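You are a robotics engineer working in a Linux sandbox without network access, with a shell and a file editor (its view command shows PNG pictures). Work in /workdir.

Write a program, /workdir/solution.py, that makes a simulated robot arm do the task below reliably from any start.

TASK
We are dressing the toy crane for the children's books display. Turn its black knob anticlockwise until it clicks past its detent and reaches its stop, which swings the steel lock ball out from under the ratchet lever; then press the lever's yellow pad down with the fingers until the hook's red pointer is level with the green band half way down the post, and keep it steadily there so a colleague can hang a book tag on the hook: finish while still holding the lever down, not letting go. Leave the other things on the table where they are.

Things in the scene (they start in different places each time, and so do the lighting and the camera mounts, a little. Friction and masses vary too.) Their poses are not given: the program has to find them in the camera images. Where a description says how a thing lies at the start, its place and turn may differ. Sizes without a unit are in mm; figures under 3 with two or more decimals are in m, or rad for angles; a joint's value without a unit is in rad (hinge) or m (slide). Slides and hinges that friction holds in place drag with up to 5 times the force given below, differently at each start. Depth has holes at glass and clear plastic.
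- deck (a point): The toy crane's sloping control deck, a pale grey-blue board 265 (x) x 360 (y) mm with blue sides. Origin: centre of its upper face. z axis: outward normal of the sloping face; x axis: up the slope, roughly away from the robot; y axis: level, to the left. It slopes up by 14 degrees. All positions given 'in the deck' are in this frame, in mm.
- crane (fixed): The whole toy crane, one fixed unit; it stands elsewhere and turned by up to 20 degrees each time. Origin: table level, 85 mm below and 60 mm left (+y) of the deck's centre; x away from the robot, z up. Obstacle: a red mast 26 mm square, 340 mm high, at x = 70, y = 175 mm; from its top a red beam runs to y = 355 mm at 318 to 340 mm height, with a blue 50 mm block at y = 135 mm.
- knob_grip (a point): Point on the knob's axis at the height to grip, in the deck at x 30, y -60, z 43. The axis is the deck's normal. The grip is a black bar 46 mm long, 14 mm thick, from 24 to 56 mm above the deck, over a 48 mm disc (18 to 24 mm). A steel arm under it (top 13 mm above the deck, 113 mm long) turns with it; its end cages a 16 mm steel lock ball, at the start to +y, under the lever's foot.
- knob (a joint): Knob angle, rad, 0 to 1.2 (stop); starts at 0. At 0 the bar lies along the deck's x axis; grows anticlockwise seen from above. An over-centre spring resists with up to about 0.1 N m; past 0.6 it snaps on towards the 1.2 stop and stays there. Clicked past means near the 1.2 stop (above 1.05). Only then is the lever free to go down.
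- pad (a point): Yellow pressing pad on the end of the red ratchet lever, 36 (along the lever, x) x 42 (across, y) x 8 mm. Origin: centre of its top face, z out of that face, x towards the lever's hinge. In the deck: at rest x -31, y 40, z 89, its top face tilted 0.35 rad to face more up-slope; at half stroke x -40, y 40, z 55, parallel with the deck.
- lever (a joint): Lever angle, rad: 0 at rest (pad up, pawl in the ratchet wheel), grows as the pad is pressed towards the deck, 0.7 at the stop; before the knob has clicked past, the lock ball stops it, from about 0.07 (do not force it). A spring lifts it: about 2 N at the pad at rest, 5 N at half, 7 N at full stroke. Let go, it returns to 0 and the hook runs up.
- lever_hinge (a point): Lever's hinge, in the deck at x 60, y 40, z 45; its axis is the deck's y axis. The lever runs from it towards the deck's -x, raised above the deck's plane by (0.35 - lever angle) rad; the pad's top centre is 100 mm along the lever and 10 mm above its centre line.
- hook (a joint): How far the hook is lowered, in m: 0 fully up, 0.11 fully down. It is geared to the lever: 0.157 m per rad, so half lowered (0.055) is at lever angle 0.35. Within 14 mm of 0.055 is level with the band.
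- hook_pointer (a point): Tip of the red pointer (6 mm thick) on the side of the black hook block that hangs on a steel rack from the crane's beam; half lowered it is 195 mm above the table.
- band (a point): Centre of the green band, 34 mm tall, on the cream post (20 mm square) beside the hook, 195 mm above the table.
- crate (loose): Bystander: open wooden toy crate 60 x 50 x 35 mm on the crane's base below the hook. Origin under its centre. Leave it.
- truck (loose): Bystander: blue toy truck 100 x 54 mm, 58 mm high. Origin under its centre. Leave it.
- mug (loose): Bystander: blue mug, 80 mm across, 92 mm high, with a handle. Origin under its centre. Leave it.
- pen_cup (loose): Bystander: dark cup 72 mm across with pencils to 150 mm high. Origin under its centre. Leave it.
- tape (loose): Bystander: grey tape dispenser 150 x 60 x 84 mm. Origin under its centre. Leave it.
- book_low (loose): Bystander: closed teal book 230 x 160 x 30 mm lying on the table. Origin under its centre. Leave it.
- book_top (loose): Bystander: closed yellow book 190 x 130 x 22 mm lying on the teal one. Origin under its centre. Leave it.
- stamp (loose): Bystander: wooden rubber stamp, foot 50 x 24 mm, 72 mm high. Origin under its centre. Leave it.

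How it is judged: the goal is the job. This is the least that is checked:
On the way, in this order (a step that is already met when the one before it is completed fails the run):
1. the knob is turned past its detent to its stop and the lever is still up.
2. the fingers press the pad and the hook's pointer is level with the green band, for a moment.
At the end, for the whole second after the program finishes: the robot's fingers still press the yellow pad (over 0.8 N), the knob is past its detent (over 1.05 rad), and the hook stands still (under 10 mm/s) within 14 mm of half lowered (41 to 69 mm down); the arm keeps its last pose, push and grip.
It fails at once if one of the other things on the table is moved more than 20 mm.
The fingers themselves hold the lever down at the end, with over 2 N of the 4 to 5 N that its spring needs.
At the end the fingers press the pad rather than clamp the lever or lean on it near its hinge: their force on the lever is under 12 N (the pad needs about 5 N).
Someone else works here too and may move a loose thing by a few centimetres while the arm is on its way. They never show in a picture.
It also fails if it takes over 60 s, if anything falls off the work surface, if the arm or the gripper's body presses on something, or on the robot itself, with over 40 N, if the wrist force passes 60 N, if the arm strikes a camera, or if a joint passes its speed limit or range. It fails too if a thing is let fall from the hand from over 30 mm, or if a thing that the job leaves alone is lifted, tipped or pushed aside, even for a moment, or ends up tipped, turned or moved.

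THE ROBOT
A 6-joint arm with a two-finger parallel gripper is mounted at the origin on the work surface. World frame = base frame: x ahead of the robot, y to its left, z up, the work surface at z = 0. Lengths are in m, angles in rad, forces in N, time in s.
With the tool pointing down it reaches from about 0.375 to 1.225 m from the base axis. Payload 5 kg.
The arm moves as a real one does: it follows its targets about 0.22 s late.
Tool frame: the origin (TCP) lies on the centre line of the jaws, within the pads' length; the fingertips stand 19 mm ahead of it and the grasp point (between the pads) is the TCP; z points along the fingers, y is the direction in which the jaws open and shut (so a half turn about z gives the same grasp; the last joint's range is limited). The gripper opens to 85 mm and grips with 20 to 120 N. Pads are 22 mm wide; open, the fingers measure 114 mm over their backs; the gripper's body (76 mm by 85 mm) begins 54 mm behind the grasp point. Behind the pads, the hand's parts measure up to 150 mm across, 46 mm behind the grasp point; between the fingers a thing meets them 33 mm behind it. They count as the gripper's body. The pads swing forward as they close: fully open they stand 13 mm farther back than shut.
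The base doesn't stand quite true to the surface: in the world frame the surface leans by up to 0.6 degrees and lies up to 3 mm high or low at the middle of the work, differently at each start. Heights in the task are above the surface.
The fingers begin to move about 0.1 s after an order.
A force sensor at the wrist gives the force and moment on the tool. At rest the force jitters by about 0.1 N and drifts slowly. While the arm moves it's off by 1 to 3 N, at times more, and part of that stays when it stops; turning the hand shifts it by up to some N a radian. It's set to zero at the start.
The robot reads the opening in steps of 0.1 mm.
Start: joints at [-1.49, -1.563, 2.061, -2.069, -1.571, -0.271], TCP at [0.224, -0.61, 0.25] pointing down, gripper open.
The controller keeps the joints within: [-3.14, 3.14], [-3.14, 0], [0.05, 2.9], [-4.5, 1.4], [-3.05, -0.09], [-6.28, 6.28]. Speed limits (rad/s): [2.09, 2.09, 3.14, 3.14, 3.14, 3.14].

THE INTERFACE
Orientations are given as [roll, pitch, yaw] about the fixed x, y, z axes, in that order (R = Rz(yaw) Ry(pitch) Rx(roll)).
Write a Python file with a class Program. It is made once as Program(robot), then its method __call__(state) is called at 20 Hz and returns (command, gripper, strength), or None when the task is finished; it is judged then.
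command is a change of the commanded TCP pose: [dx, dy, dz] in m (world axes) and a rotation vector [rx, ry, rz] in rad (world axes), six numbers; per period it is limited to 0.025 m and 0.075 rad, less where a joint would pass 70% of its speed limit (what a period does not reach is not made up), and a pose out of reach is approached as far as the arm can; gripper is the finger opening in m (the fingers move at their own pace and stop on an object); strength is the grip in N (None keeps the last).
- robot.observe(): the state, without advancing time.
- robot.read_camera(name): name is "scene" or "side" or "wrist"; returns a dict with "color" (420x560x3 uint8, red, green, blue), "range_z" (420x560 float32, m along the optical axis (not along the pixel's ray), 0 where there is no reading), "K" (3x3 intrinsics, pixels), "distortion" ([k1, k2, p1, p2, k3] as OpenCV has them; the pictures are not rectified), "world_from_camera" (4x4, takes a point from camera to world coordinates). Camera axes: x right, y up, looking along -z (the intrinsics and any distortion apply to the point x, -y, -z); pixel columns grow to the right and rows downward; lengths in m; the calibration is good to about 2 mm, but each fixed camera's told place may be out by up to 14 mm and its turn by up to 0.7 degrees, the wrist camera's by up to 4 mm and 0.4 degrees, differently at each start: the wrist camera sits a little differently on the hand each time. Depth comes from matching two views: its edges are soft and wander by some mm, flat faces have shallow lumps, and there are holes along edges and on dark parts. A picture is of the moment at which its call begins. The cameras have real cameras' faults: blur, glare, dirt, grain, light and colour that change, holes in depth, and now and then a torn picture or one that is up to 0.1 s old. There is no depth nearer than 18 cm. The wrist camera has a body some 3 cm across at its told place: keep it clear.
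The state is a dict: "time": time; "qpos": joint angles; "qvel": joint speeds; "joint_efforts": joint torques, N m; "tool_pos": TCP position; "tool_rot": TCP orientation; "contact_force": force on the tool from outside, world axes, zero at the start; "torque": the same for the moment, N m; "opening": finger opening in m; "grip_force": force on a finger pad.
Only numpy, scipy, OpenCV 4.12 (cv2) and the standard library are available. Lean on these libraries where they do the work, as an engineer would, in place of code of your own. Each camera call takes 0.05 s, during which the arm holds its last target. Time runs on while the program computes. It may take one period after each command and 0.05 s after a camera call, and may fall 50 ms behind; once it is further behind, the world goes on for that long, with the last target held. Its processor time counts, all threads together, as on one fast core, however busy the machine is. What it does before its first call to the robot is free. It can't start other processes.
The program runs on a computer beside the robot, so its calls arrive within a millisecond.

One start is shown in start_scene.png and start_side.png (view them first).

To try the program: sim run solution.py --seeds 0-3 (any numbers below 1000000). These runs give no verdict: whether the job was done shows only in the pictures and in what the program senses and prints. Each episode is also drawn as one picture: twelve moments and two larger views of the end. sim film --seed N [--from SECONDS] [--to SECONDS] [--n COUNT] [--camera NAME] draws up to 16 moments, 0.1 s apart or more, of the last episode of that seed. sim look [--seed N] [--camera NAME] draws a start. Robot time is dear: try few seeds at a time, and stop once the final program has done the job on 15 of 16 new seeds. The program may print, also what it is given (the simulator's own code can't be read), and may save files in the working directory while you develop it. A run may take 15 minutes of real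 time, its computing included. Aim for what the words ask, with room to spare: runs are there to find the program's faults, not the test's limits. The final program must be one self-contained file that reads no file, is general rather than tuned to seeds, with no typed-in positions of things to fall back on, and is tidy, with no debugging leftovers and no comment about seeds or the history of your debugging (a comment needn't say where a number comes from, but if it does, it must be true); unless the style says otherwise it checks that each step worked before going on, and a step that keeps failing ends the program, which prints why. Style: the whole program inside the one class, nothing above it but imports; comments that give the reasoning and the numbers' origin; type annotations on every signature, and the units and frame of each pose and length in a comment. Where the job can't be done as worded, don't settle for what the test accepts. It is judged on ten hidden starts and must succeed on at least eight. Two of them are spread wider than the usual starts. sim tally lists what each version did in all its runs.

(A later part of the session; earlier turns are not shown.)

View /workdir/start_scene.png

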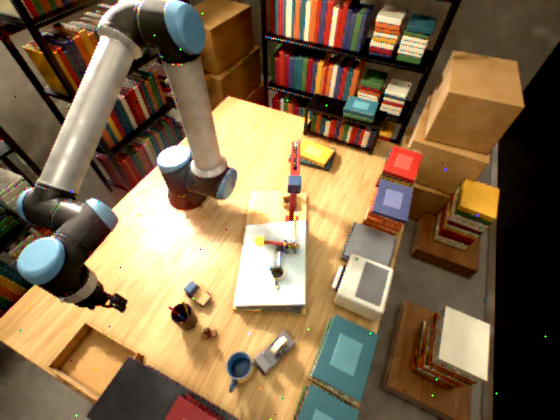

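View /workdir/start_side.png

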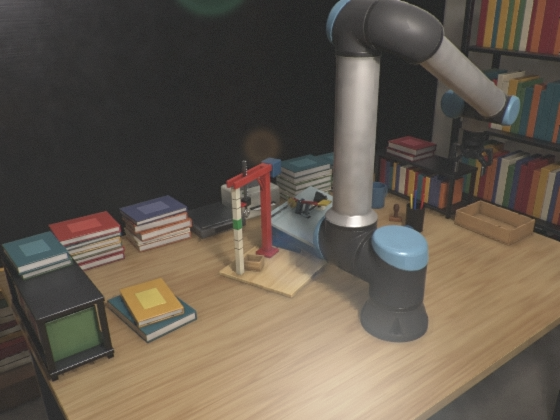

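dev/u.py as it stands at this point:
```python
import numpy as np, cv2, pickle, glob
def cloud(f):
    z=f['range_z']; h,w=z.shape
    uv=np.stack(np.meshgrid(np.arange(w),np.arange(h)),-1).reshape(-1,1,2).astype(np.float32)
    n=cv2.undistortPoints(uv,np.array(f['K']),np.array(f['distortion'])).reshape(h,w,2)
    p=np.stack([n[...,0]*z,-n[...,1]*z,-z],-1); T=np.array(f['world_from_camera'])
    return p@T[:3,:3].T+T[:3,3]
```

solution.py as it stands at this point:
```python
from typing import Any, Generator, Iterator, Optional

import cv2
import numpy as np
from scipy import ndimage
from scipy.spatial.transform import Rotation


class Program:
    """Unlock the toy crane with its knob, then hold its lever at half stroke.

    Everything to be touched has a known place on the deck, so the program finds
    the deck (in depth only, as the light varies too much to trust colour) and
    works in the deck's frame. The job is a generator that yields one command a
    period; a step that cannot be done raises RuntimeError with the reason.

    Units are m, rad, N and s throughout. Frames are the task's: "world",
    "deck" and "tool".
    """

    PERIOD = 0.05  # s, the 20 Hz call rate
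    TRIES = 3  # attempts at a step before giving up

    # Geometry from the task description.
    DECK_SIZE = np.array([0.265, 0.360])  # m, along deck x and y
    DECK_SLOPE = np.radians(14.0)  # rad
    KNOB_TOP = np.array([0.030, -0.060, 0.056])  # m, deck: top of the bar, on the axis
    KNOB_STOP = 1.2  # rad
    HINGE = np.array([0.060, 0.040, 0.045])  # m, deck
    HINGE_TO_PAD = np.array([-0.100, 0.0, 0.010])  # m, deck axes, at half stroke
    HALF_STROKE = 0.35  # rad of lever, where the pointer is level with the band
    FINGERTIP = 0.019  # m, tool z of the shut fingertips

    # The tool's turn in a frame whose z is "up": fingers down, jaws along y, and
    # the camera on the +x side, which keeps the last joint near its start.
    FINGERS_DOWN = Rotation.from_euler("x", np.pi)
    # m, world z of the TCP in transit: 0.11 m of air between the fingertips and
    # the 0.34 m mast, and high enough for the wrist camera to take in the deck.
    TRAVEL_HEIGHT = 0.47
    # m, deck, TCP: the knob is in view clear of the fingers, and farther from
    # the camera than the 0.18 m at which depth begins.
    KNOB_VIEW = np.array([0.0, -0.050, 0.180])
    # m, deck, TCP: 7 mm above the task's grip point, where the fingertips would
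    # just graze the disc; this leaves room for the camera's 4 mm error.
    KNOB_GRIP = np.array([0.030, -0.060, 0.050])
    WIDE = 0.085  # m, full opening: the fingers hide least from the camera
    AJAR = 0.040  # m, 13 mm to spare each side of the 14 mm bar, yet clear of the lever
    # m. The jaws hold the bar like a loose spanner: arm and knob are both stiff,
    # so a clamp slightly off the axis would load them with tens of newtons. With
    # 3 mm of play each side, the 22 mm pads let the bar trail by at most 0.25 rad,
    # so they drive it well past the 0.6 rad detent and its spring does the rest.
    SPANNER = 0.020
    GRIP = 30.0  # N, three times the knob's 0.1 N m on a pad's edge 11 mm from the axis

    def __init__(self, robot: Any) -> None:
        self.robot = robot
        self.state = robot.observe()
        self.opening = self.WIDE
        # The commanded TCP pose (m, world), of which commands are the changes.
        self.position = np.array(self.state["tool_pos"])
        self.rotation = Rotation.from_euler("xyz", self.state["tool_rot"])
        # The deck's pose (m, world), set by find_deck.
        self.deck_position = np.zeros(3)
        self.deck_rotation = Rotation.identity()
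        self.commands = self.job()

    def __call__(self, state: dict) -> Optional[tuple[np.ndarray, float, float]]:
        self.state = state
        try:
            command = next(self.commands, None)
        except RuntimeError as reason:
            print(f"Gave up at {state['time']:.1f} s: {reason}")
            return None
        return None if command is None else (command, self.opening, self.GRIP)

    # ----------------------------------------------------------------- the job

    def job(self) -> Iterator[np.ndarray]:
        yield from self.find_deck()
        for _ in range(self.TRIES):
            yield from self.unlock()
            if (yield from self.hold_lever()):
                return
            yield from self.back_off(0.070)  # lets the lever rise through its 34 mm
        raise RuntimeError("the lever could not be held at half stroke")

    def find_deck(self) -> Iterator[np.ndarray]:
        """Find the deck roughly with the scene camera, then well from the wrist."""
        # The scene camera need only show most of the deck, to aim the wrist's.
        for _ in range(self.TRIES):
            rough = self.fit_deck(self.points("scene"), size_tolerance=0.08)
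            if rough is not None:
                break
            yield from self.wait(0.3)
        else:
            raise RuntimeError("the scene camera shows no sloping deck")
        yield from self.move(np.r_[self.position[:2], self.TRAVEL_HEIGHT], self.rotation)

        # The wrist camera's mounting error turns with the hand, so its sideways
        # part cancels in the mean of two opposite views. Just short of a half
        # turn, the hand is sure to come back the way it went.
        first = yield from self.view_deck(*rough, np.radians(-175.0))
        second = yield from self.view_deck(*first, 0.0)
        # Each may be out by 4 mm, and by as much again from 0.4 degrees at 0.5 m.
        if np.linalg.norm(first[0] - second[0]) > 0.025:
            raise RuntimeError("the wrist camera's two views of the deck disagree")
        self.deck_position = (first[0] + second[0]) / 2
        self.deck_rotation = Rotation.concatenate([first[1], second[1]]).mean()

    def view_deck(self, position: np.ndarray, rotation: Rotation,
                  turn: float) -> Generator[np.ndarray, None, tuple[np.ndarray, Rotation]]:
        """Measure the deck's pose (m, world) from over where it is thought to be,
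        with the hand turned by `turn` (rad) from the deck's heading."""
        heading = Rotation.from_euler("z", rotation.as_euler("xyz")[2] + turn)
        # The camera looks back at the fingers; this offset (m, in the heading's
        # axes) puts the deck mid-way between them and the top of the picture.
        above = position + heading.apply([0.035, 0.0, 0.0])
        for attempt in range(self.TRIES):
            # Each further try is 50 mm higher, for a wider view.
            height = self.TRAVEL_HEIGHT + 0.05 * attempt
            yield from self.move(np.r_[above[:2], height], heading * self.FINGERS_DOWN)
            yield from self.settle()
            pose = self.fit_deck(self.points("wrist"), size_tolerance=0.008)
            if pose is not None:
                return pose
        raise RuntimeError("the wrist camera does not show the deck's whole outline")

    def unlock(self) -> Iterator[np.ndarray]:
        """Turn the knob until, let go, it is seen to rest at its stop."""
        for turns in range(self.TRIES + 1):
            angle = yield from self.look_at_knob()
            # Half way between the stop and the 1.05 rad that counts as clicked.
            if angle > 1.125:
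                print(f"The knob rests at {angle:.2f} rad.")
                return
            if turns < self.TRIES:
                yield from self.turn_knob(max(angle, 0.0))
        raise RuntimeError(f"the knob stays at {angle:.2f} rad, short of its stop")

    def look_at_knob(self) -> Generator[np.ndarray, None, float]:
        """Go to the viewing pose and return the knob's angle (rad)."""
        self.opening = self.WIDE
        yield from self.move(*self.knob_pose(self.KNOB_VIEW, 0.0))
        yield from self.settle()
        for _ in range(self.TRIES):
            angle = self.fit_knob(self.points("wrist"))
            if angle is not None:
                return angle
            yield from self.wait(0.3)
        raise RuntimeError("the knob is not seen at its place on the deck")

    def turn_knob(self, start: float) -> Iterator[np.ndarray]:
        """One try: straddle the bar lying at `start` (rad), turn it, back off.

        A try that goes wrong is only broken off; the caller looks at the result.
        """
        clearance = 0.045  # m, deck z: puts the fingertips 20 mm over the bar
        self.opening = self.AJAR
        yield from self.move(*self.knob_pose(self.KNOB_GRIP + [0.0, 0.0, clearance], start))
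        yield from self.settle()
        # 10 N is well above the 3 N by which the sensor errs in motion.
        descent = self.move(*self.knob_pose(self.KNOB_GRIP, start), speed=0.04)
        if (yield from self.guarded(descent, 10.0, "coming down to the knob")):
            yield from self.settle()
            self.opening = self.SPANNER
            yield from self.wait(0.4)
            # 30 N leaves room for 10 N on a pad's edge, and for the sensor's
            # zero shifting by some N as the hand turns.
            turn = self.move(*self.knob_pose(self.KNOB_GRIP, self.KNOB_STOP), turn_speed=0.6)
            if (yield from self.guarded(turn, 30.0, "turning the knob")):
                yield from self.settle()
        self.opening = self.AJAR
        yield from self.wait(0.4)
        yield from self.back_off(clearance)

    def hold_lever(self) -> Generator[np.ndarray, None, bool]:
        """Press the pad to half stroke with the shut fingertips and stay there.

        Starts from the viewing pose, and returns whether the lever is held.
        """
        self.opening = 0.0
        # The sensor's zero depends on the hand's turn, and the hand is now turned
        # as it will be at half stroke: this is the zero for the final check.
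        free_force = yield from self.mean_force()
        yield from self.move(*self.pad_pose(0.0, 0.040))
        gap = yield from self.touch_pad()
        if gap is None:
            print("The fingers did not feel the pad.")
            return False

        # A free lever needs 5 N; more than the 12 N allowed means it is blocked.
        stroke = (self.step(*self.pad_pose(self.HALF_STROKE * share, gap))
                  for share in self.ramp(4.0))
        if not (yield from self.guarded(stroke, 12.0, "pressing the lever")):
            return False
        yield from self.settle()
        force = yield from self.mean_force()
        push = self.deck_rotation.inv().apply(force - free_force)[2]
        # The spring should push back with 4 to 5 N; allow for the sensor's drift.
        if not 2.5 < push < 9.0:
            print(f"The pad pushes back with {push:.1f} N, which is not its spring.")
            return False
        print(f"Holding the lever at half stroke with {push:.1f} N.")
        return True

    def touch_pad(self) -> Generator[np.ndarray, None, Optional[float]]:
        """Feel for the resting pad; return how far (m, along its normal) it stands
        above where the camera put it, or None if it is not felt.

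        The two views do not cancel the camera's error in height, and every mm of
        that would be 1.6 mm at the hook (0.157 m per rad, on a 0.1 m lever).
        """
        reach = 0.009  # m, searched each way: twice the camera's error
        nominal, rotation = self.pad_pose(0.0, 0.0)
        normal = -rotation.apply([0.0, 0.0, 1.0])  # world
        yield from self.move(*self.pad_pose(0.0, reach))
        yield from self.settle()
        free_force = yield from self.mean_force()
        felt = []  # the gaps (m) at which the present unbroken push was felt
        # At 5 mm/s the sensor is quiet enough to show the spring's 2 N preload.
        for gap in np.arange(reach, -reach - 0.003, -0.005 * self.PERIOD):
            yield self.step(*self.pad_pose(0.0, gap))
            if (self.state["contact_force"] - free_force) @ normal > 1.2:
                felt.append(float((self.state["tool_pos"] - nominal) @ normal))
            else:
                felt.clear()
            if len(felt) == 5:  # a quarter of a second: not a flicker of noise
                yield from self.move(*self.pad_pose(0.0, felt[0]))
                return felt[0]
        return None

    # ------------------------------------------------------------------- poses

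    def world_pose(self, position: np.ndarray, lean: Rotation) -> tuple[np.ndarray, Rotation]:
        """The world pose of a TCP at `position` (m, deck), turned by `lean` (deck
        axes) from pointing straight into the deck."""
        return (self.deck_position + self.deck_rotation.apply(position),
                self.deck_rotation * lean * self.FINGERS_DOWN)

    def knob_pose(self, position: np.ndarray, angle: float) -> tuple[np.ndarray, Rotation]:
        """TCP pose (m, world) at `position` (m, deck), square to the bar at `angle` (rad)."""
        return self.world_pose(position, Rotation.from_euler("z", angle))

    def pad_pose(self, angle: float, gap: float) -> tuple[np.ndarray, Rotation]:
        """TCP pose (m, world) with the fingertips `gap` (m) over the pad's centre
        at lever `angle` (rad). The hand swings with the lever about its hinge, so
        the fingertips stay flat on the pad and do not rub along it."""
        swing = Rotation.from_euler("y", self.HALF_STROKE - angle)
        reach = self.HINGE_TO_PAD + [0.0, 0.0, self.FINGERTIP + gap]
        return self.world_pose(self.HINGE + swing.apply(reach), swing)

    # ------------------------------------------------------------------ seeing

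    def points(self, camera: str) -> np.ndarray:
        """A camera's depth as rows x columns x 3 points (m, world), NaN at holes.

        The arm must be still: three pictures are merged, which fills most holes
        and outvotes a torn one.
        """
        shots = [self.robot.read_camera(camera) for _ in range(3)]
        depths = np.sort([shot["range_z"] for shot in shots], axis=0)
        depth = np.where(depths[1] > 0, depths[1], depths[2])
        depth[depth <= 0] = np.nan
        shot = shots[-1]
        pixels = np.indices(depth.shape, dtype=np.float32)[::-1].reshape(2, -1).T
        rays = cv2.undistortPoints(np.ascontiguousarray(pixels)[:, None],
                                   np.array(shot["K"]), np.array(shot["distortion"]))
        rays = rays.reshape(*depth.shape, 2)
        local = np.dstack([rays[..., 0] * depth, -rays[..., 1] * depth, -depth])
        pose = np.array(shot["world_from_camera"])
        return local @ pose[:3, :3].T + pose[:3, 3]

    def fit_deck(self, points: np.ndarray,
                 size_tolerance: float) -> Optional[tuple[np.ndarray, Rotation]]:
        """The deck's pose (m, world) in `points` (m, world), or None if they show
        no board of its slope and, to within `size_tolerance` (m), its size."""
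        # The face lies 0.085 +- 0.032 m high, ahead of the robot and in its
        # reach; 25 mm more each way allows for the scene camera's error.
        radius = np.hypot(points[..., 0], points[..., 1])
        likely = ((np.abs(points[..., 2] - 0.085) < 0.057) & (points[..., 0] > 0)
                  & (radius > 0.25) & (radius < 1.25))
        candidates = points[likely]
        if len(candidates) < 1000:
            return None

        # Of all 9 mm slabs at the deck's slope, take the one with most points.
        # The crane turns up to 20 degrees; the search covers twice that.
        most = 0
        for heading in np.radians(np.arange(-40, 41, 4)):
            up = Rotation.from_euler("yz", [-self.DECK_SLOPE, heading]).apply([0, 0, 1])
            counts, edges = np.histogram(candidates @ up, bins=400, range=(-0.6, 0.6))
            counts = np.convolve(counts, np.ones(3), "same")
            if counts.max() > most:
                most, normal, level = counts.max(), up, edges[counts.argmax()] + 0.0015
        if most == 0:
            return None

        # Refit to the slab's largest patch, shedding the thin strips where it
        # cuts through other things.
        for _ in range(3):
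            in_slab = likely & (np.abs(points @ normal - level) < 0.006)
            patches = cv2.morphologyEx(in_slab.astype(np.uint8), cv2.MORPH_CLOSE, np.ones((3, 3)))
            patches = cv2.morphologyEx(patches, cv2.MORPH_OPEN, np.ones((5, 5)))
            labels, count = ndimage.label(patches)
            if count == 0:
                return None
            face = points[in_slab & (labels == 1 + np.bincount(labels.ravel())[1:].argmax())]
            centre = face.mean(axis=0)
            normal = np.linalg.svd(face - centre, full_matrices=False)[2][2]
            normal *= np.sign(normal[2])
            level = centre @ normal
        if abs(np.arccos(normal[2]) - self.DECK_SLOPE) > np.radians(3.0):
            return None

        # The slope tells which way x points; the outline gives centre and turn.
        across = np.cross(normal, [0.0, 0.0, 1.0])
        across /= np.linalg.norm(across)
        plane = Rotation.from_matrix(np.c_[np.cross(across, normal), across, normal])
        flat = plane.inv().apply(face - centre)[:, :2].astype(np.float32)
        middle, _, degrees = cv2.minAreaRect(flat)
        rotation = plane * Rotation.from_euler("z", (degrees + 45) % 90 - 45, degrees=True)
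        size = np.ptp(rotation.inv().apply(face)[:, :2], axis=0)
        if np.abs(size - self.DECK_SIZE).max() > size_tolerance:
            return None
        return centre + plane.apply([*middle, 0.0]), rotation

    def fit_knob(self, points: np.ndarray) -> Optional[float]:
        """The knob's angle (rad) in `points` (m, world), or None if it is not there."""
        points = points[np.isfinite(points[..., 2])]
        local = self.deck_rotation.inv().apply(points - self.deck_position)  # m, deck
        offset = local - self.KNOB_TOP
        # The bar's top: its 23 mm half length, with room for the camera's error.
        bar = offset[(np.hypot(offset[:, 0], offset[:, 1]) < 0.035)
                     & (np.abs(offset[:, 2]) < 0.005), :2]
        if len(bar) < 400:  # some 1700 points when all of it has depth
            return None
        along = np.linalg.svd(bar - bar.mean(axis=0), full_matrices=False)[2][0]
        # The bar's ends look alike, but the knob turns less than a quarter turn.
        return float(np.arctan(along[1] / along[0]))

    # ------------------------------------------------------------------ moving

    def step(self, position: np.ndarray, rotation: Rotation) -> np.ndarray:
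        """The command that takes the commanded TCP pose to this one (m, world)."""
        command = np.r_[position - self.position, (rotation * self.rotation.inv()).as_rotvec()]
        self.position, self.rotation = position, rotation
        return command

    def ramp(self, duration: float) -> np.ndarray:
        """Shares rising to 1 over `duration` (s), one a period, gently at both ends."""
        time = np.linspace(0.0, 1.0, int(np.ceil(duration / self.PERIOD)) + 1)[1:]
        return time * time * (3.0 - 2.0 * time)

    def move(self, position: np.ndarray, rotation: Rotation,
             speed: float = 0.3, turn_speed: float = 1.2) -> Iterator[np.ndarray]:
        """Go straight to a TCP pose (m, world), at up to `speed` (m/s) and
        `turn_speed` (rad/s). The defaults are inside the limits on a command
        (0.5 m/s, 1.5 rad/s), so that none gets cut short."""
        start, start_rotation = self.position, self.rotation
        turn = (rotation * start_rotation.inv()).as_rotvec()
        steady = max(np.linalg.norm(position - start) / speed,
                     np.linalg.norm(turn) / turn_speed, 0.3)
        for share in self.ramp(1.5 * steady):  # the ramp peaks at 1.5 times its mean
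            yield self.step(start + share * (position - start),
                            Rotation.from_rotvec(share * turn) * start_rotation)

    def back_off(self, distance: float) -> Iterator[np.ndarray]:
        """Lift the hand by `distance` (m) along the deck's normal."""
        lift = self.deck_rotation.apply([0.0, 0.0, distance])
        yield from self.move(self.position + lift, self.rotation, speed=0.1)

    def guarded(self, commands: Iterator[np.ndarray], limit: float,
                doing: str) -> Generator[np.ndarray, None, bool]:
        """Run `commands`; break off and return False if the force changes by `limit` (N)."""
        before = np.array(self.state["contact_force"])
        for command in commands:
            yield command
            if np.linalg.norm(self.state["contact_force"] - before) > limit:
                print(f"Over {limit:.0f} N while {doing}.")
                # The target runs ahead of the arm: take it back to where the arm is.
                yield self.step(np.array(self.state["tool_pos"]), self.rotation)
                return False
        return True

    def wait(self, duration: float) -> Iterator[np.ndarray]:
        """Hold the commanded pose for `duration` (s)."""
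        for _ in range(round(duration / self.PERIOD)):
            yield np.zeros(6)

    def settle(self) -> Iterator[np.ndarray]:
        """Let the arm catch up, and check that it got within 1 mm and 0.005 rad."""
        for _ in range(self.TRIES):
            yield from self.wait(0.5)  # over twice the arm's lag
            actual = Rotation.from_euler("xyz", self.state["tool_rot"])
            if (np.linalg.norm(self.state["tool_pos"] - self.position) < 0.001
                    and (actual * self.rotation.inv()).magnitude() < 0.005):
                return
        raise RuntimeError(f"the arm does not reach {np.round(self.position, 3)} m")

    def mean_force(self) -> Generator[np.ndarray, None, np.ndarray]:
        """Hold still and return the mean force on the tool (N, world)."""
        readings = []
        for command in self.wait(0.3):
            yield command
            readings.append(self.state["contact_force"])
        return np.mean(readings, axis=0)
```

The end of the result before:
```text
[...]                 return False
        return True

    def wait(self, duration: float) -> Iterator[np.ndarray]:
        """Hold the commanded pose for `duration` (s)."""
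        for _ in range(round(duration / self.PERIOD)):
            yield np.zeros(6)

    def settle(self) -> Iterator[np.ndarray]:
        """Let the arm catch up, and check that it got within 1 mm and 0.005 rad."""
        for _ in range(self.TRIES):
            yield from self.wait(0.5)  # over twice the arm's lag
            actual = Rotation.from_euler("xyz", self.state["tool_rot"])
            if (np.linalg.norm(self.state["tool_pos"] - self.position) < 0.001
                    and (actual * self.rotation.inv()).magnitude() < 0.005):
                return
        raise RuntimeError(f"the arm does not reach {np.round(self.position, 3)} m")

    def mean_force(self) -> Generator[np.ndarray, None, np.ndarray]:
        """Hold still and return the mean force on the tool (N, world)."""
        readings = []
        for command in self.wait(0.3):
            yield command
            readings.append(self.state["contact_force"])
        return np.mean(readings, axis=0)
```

```bash
cd /workdir; python3 - <<'E'
s=open('solution.py').read()
s=s.replace('''            pose = self.fit_deck(self.points("wrist"), size_tolerance=0.008)''','''            # Soft depth edges add some mm; more than 12 mm means a part is hidden.
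            pose = self.fit_deck(self.points("wrist"), size_tolerance=0.012)''')
s=s.replace("# lets the lever rise through its 34 mm","# m: lets the pad rise through its 34 mm")
s=s.replace('''    # the camera on the +x side, which keeps the last joint near its start.''','''    # the camera on the +x side.''')
open('solution.py','w').write(s)
E
sim run solution.py --seeds 500-507
```

```text
seed 500: ran (32.05 s)
  peaks (forces smoothed over 0.04 s; joint_speed as a share of its limit): {'wrist_N': 5.59, 'joint_speed': 0.44}
  printed:
    The knob rests at 1.20 rad.
    Holding the lever at half stroke with 4.4 N.
seed 501: ran (33.2 s)
  peaks (forces smoothed over 0.04 s; joint_speed as a share of its limit): {'wrist_N': 7.78, 'joint_speed': 0.46}
  printed:
    The knob rests at 1.20 rad.
    Holding the lever at half stroke with 5.5 N.
seed 502: ran (32.3 s)
  peaks (forces smoothed over 0.04 s; joint_speed as a share of its limit): {'wrist_N': 8.19, 'joint_speed': 0.39}
  printed:
    The knob rests at 1.20 rad.
    Holding the lever at half stroke with 4.5 N.
seed 503: ran (32.66 s, 0.06 s of it while the program computed)
  peaks (forces smoothed over 0.04 s; joint_speed as a share of its limit): {'wrist_N': 5.24, 'joint_speed': 0.4}
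  printed:
    The knob rests at 1.20 rad.
    Holding the lever at half stroke with 4.5 N.
seed 504: ran (32.8 s)
  peaks (forces smoothed over 0.04 s; joint_speed as a share of its limit): {'wrist_N': 7.57, 'joint_speed': 0.39}
  printed:
    The knob rests at 1.20 rad.
    Holding the lever at half stroke with 5.6 N.
seed 505: ran (32.4 s)
  peaks (forces smoothed over 0.04 s; joint_speed as a share of its limit): {'wrist_N': 6.99, 'joint_speed': 0.44}
  printed:
    The knob rests at 1.21 rad.
    Holding the lever at half stroke with 5.0 N.
seed 506: ran (32.7 s)
  peaks (forces smoothed over 0.04 s; joint_speed as a share of its limit): {'wrist_N': 7.59, 'joint_speed': 0.48}
  printed:
    The knob rests at 1.20 rad.
    Holding the lever at half stroke with 5.6 N.
seed 507: ran (32.9 s)
  peaks (forces smoothed over 0.04 s; joint_speed as a share of its limit): {'wrist_N': 8.62, 'joint_speed': 0.49}
  printed:
    The knob rests at 1.20 rad.
    Holding the lever at half stroke with 5.7 N.
seed 500 drawn, picture: /workdir/pics/film_30_500.png
seed 501 drawn, picture: /workdir/pics/film_30_501.png
seed 502 drawn, picture: /workdir/pics/film_30_502.png
seed 503 drawn, picture: /workdir/pics/film_30_503.png
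seed 504 drawn, picture: /workdir/pics/film_30_504.png
seed 505 drawn, picture: /workdir/pics/film_30_505.png
seed 506 drawn, picture: /workdir/pics/film_30_506.png
seed 507 drawn, picture: /workdir/pics/film_30_507.png
8 run
```

```bash
cd /workdir; sim run solution.py --seeds 508-515 | grep -v drawn; python3 - <<'E'
import cv2,glob,numpy as np
A=[];B=[]
for s in range(500,516):
    im=cv2.imread(glob.glob('pics/film_*_%d.png'%s)[0])
    t=cv2.resize(im[795:975,720:940],None,fx=2.2,fy=2.2,interpolation=cv2.INTER_CUBIC); cv2.putText(t,str(s),(5,20),0,0.7,(0,255,255),2); A.append(t)
    B.append(cv2.resize(im[675:1125,:600],(400,300)))
g=lambda L:np.vstack([np.hstack(L[i:i+4]) for i in range(0,16,4)])
cv2.imwrite('dev/a.png',g(A)); cv2.imwrite('dev/b.png',g(B))
E
sim tally
```

View /workdir/dev/a.png

View /workdir/dev/b.png

```text
seed 508: ran (32.45 s)
  peaks (forces smoothed over 0.04 s; joint_speed as a share of its limit): {'wrist_N': 5.4, 'joint_speed': 0.49}
  printed:
    The knob rests at 1.20 rad.
    Holding the lever at half stroke with 4.8 N.
seed 509: ran (32.35 s)
  peaks (forces smoothed over 0.04 s; joint_speed as a share of its limit): {'wrist_N': 5.06, 'joint_speed': 0.45}
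  printed:
    The knob rests at 1.20 rad.
    Holding the lever at half stroke with 4.9 N.
seed 510: ran (33.3 s)
  peaks (forces smoothed over 0.04 s; joint_speed as a share of its limit): {'wrist_N': 8.23, 'joint_speed': 0.4}
  printed:
    The knob rests at 1.20 rad.
    Holding the lever at half stroke with 5.4 N.
seed 511: ran (32.1 s)
  peaks (forces smoothed over 0.04 s; joint_speed as a share of its limit): {'wrist_N': 4.78, 'joint_speed': 0.5}
  printed:
    The knob rests at 1.20 rad.
    Holding the lever at half stroke with 4.6 N.
seed 512: ran (33.45 s)
  peaks (forces smoothed over 0.04 s; joint_speed as a share of its limit): {'wrist_N': 7.41, 'joint_speed': 0.36}
  printed:
    The knob rests at 1.20 rad.
    Holding the lever at half stroke with 5.3 N.
seed 513: ran (33.05 s)
  peaks (forces smoothed over 0.04 s; joint_speed as a share of its limit): {'wrist_N': 7.89, 'joint_speed': 0.37}
  printed:
    The knob rests at 1.20 rad.
    Holding the lever at half stroke with 5.2 N.
seed 514: ran (32.95 s)
  peaks (forces smoothed over 0.04 s; joint_speed as a share of its limit): {'wrist_N': 7.49, 'joint_speed': 0.42}
  printed:
    The knob rests at 1.21 rad.
    Holding the lever at half stroke with 5.6 N.
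seed 515: ran (32.25 s)
  peaks (forces smoothed over 0.04 s; joint_speed as a share of its limit): {'wrist_N': 5.86, 'joint_speed': 0.49}
  printed:
    The knob rests at 1.21 rad.
    Holding the lever at half stroke with 4.9 N.
8 run
version 1, dev/p0.py: 4 runs, on seeds 0-3; peak wrist force 0 N, highest fall 0 mm, largest shift of a thing to be left alone 0 mm
version 2, dev/p1.py: 3 runs, on seeds 1-3; peak wrist force 1 N, highest fall 0 mm, largest shift of a thing to be left alone 0 mm
version 3, dev/w.py: 2 runs, on seeds 0-1; peak wrist force 48 N, highest fall 0 mm, largest shift of a thing to be left alone 116 mm
version 4, dev/w.py: 4 runs, on seeds 0-3; peak wrist force 8 N, highest fall 0 mm, largest shift of a thing to be left alone 118 mm
version 5, dev/w.py: 8 runs, on seeds 10-17; peak wrist force 8 N, highest fall 0 mm, largest shift of a thing to be left alone 118 mm
version 6, dev/f.py: 1 runs, on seeds 20; peak wrist force 18 N, highest fall 0 mm, largest shift of a thing to be left alone 117 mm
version 7, solution.py as it stands: 16 runs, on seeds 500-515; peak wrist force 9 N, highest fall 0 mm, largest shift of a thing to be left alone 118 mm
```

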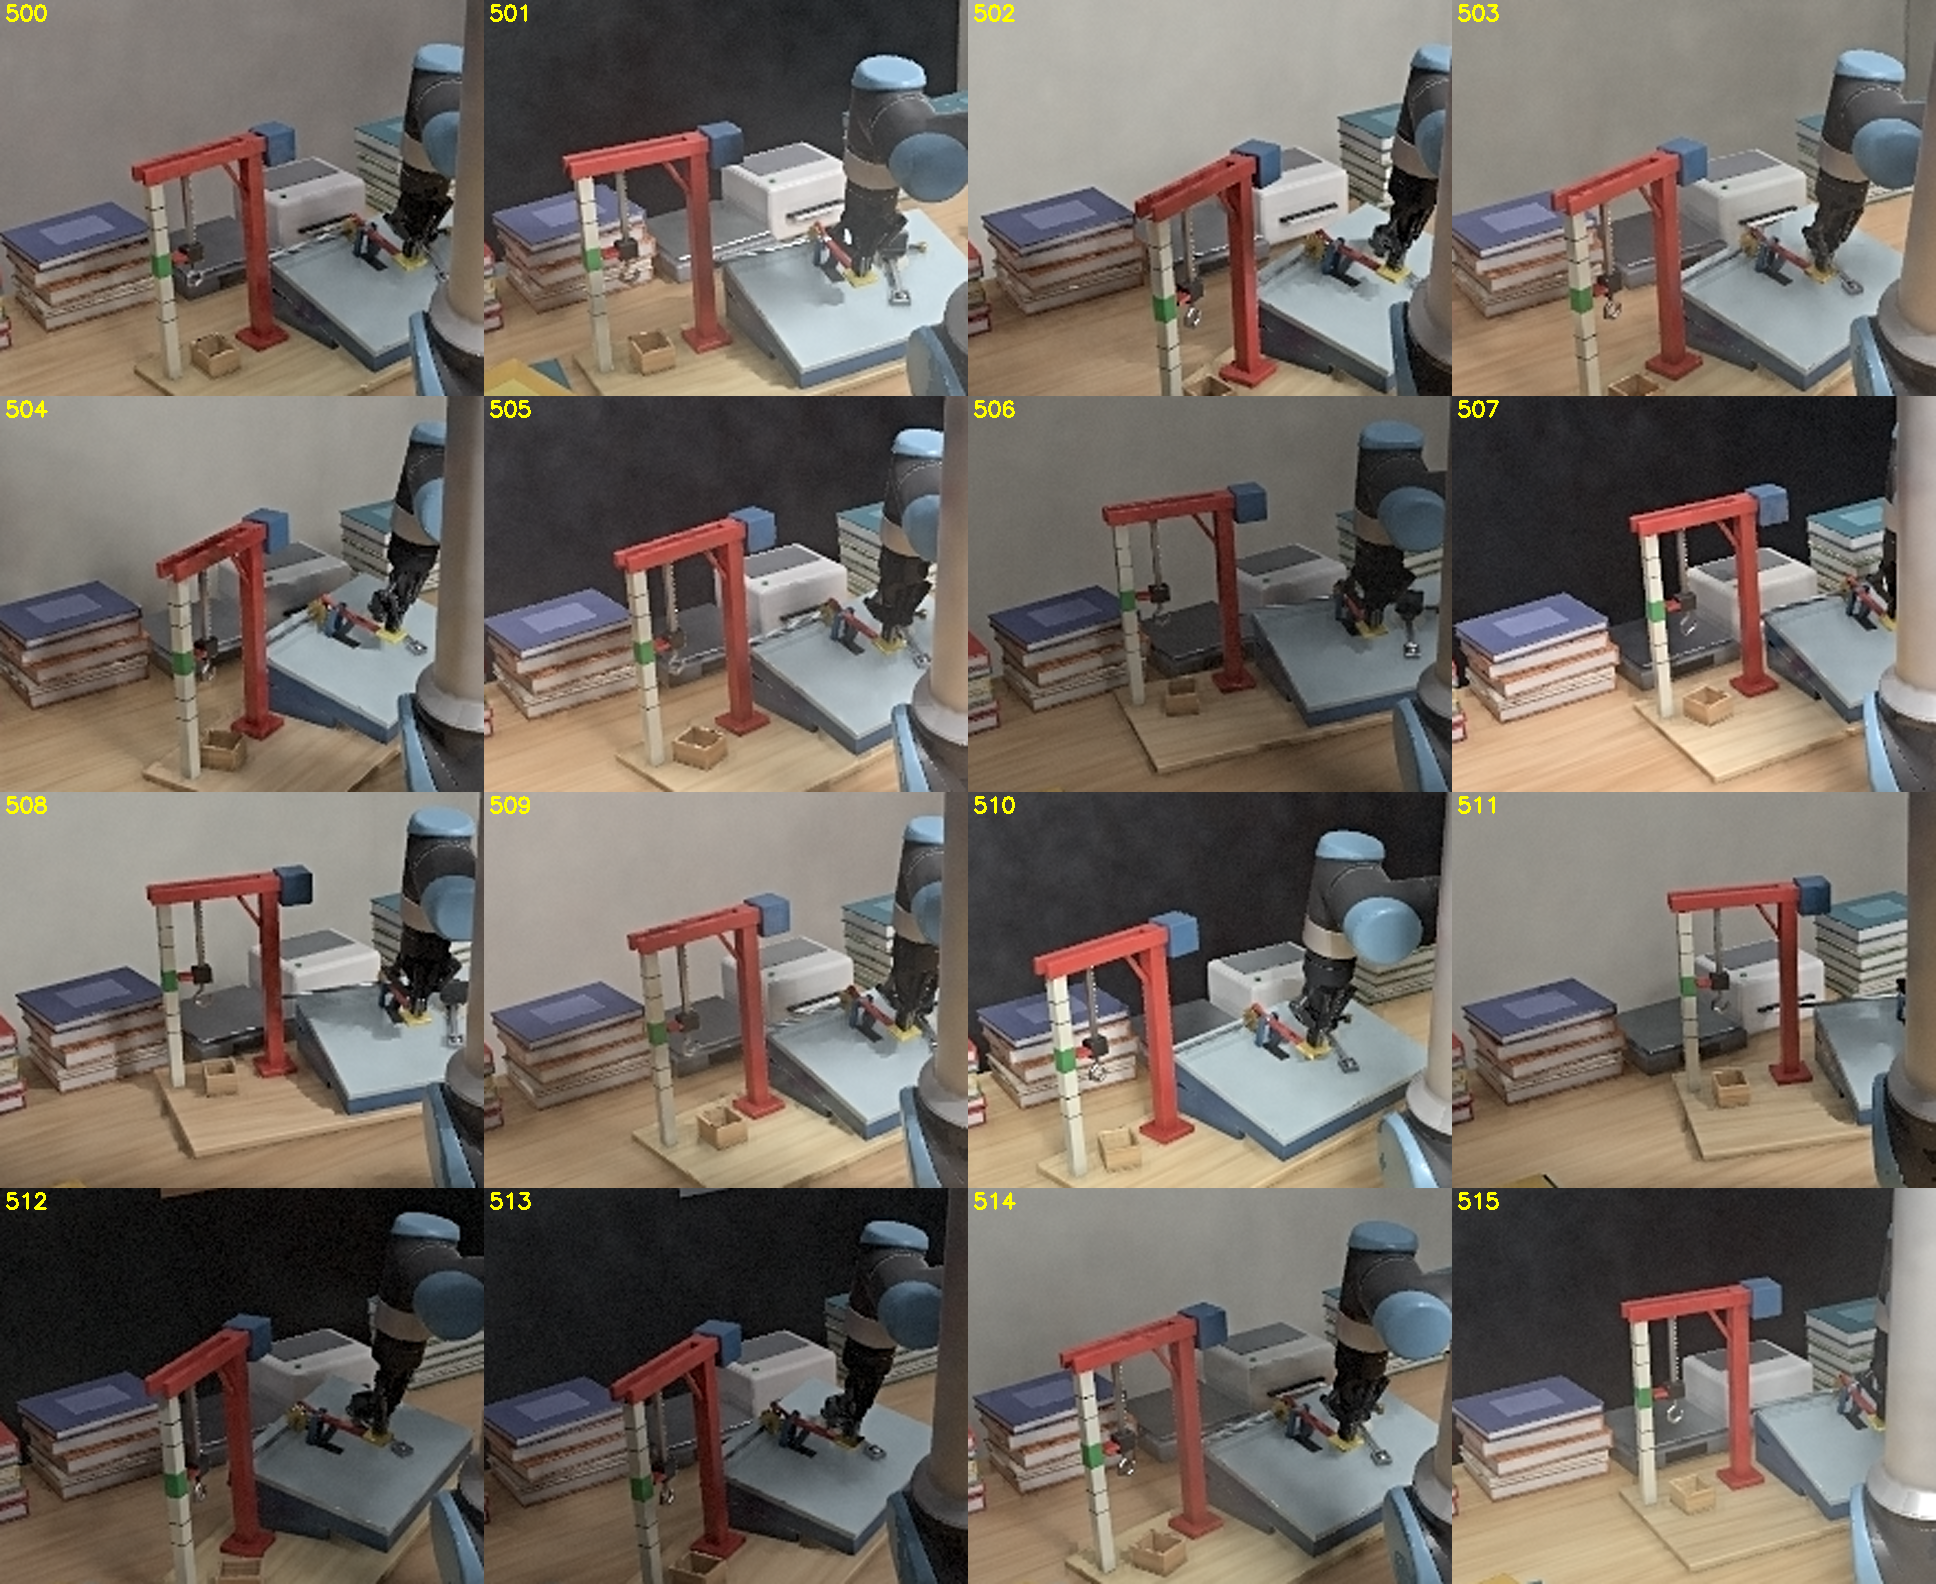

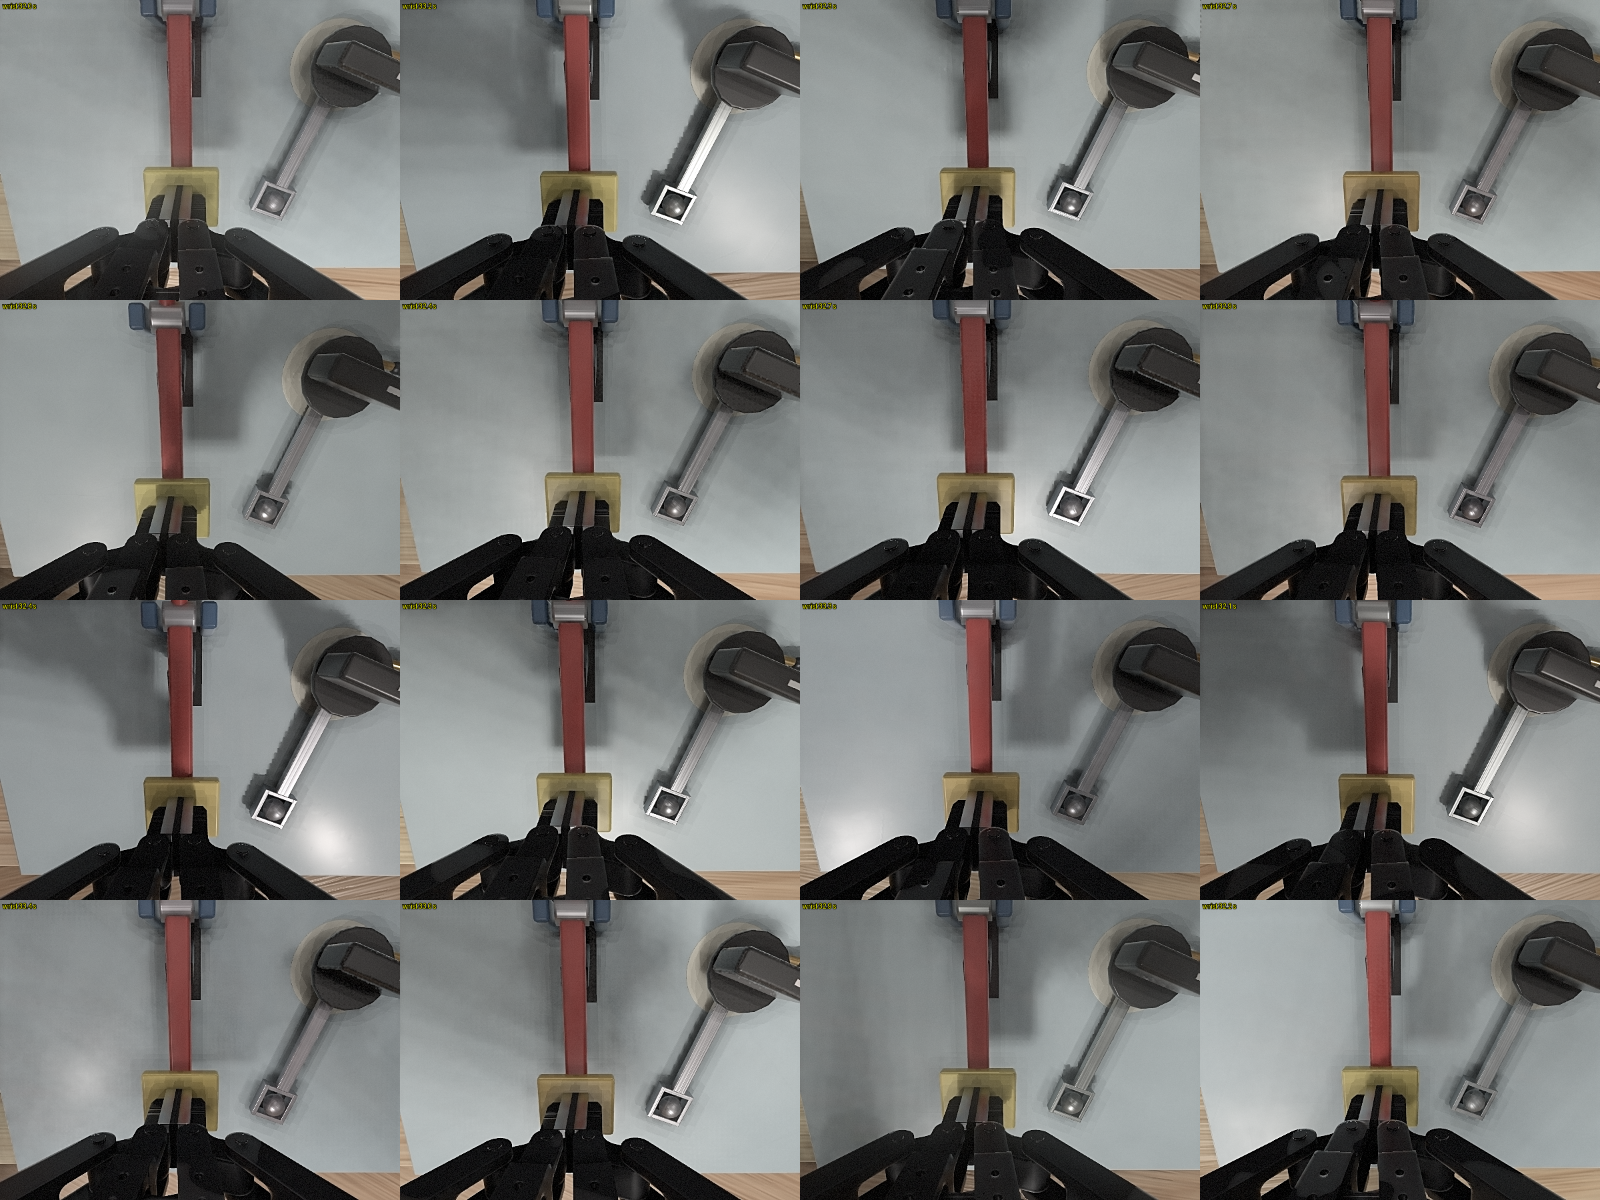

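```bash
cd /workdir; python3 - <<'E'
import cv2,glob,numpy as np
A=[]
for s in range(500,516):
    im=cv2.imread(glob.glob('pics/film_*_%d.png'%s)[0])
    a=im[0:225,0:300]; b=im[450:675,900:1200]
    ga,gb=[cv2.cvtColor(x,cv2.COLOR_BGR2GRAY) for x in (a,b)]
    t=cv2.resize(np.dstack([gb,gb,ga])[50:225,50:250],None,fx=2.4,fy=2.4,interpolation=cv2.INTER_CUBIC); cv2.putText(t,str(s),(5,20),0,0.7,(0,255,255),2); A.append(t)
cv2.imwrite('dev/a.png',np.vstack([np.hstack(A[i:i+4]) for i in range(0,16,4)]))
E
cd dev; python3 - <<'E'
from u import *
for p in sorted(glob.glob('log_*.pkl'))[:4]:
    d=pickle.load(open(p,'rb')); k=d['knob'][1]; L=(k[np.isfinite(k[...,2])]-d['c'])@d['R']*1e3
    off=L[:,:2]-[30,-60]; u=np.array([-np.sin(1.2),np.cos(1.2)]); a=off@u; b=off@[u[1],-u[0]]
    m=(abs(b)<14)&(a>80)&(a<125)&(L[:,2]>14.5)&(L[:,2]<30); r=np.mean(np.percentile(a[m],[2,98])); print('cage radius %.0f chord %.0f'%(r,2*r*np.sin(.6)))
E
sim film --seed 512 --camera side --n 6
```

View /workdir/dev/a.png

```text
cage radius 105 chord 118
cage radius 104 chord 118
cage radius 104 chord 118
cage radius 103 chord 116
picture: /workdir/dev/pics/part_0_512.png
```

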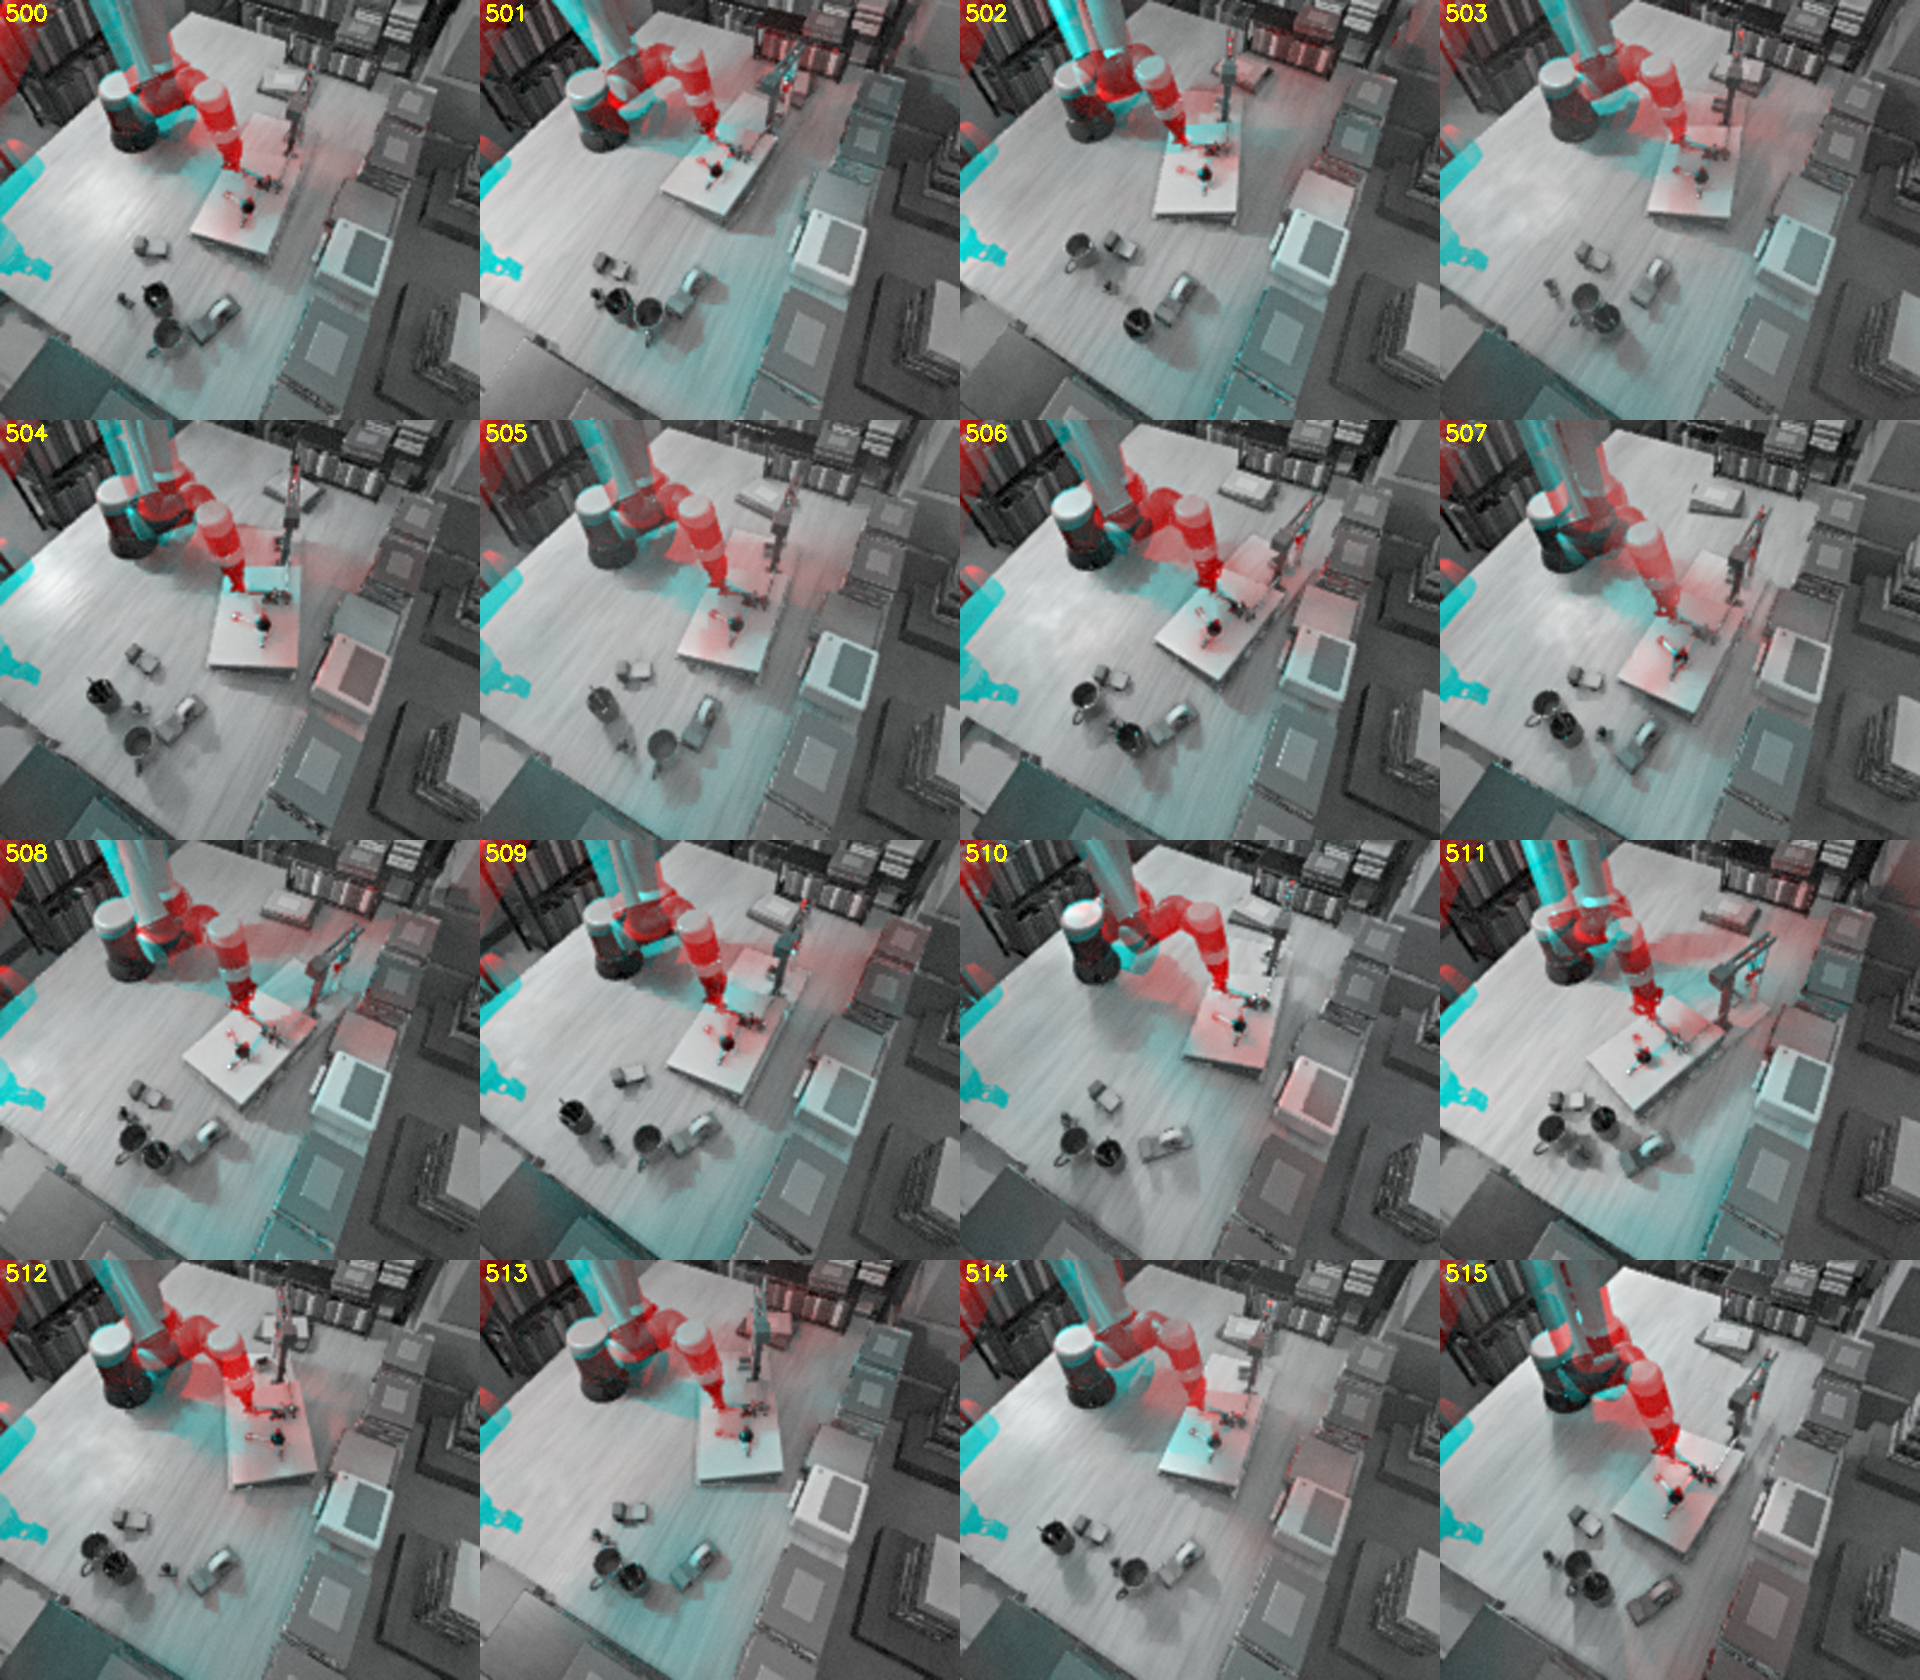

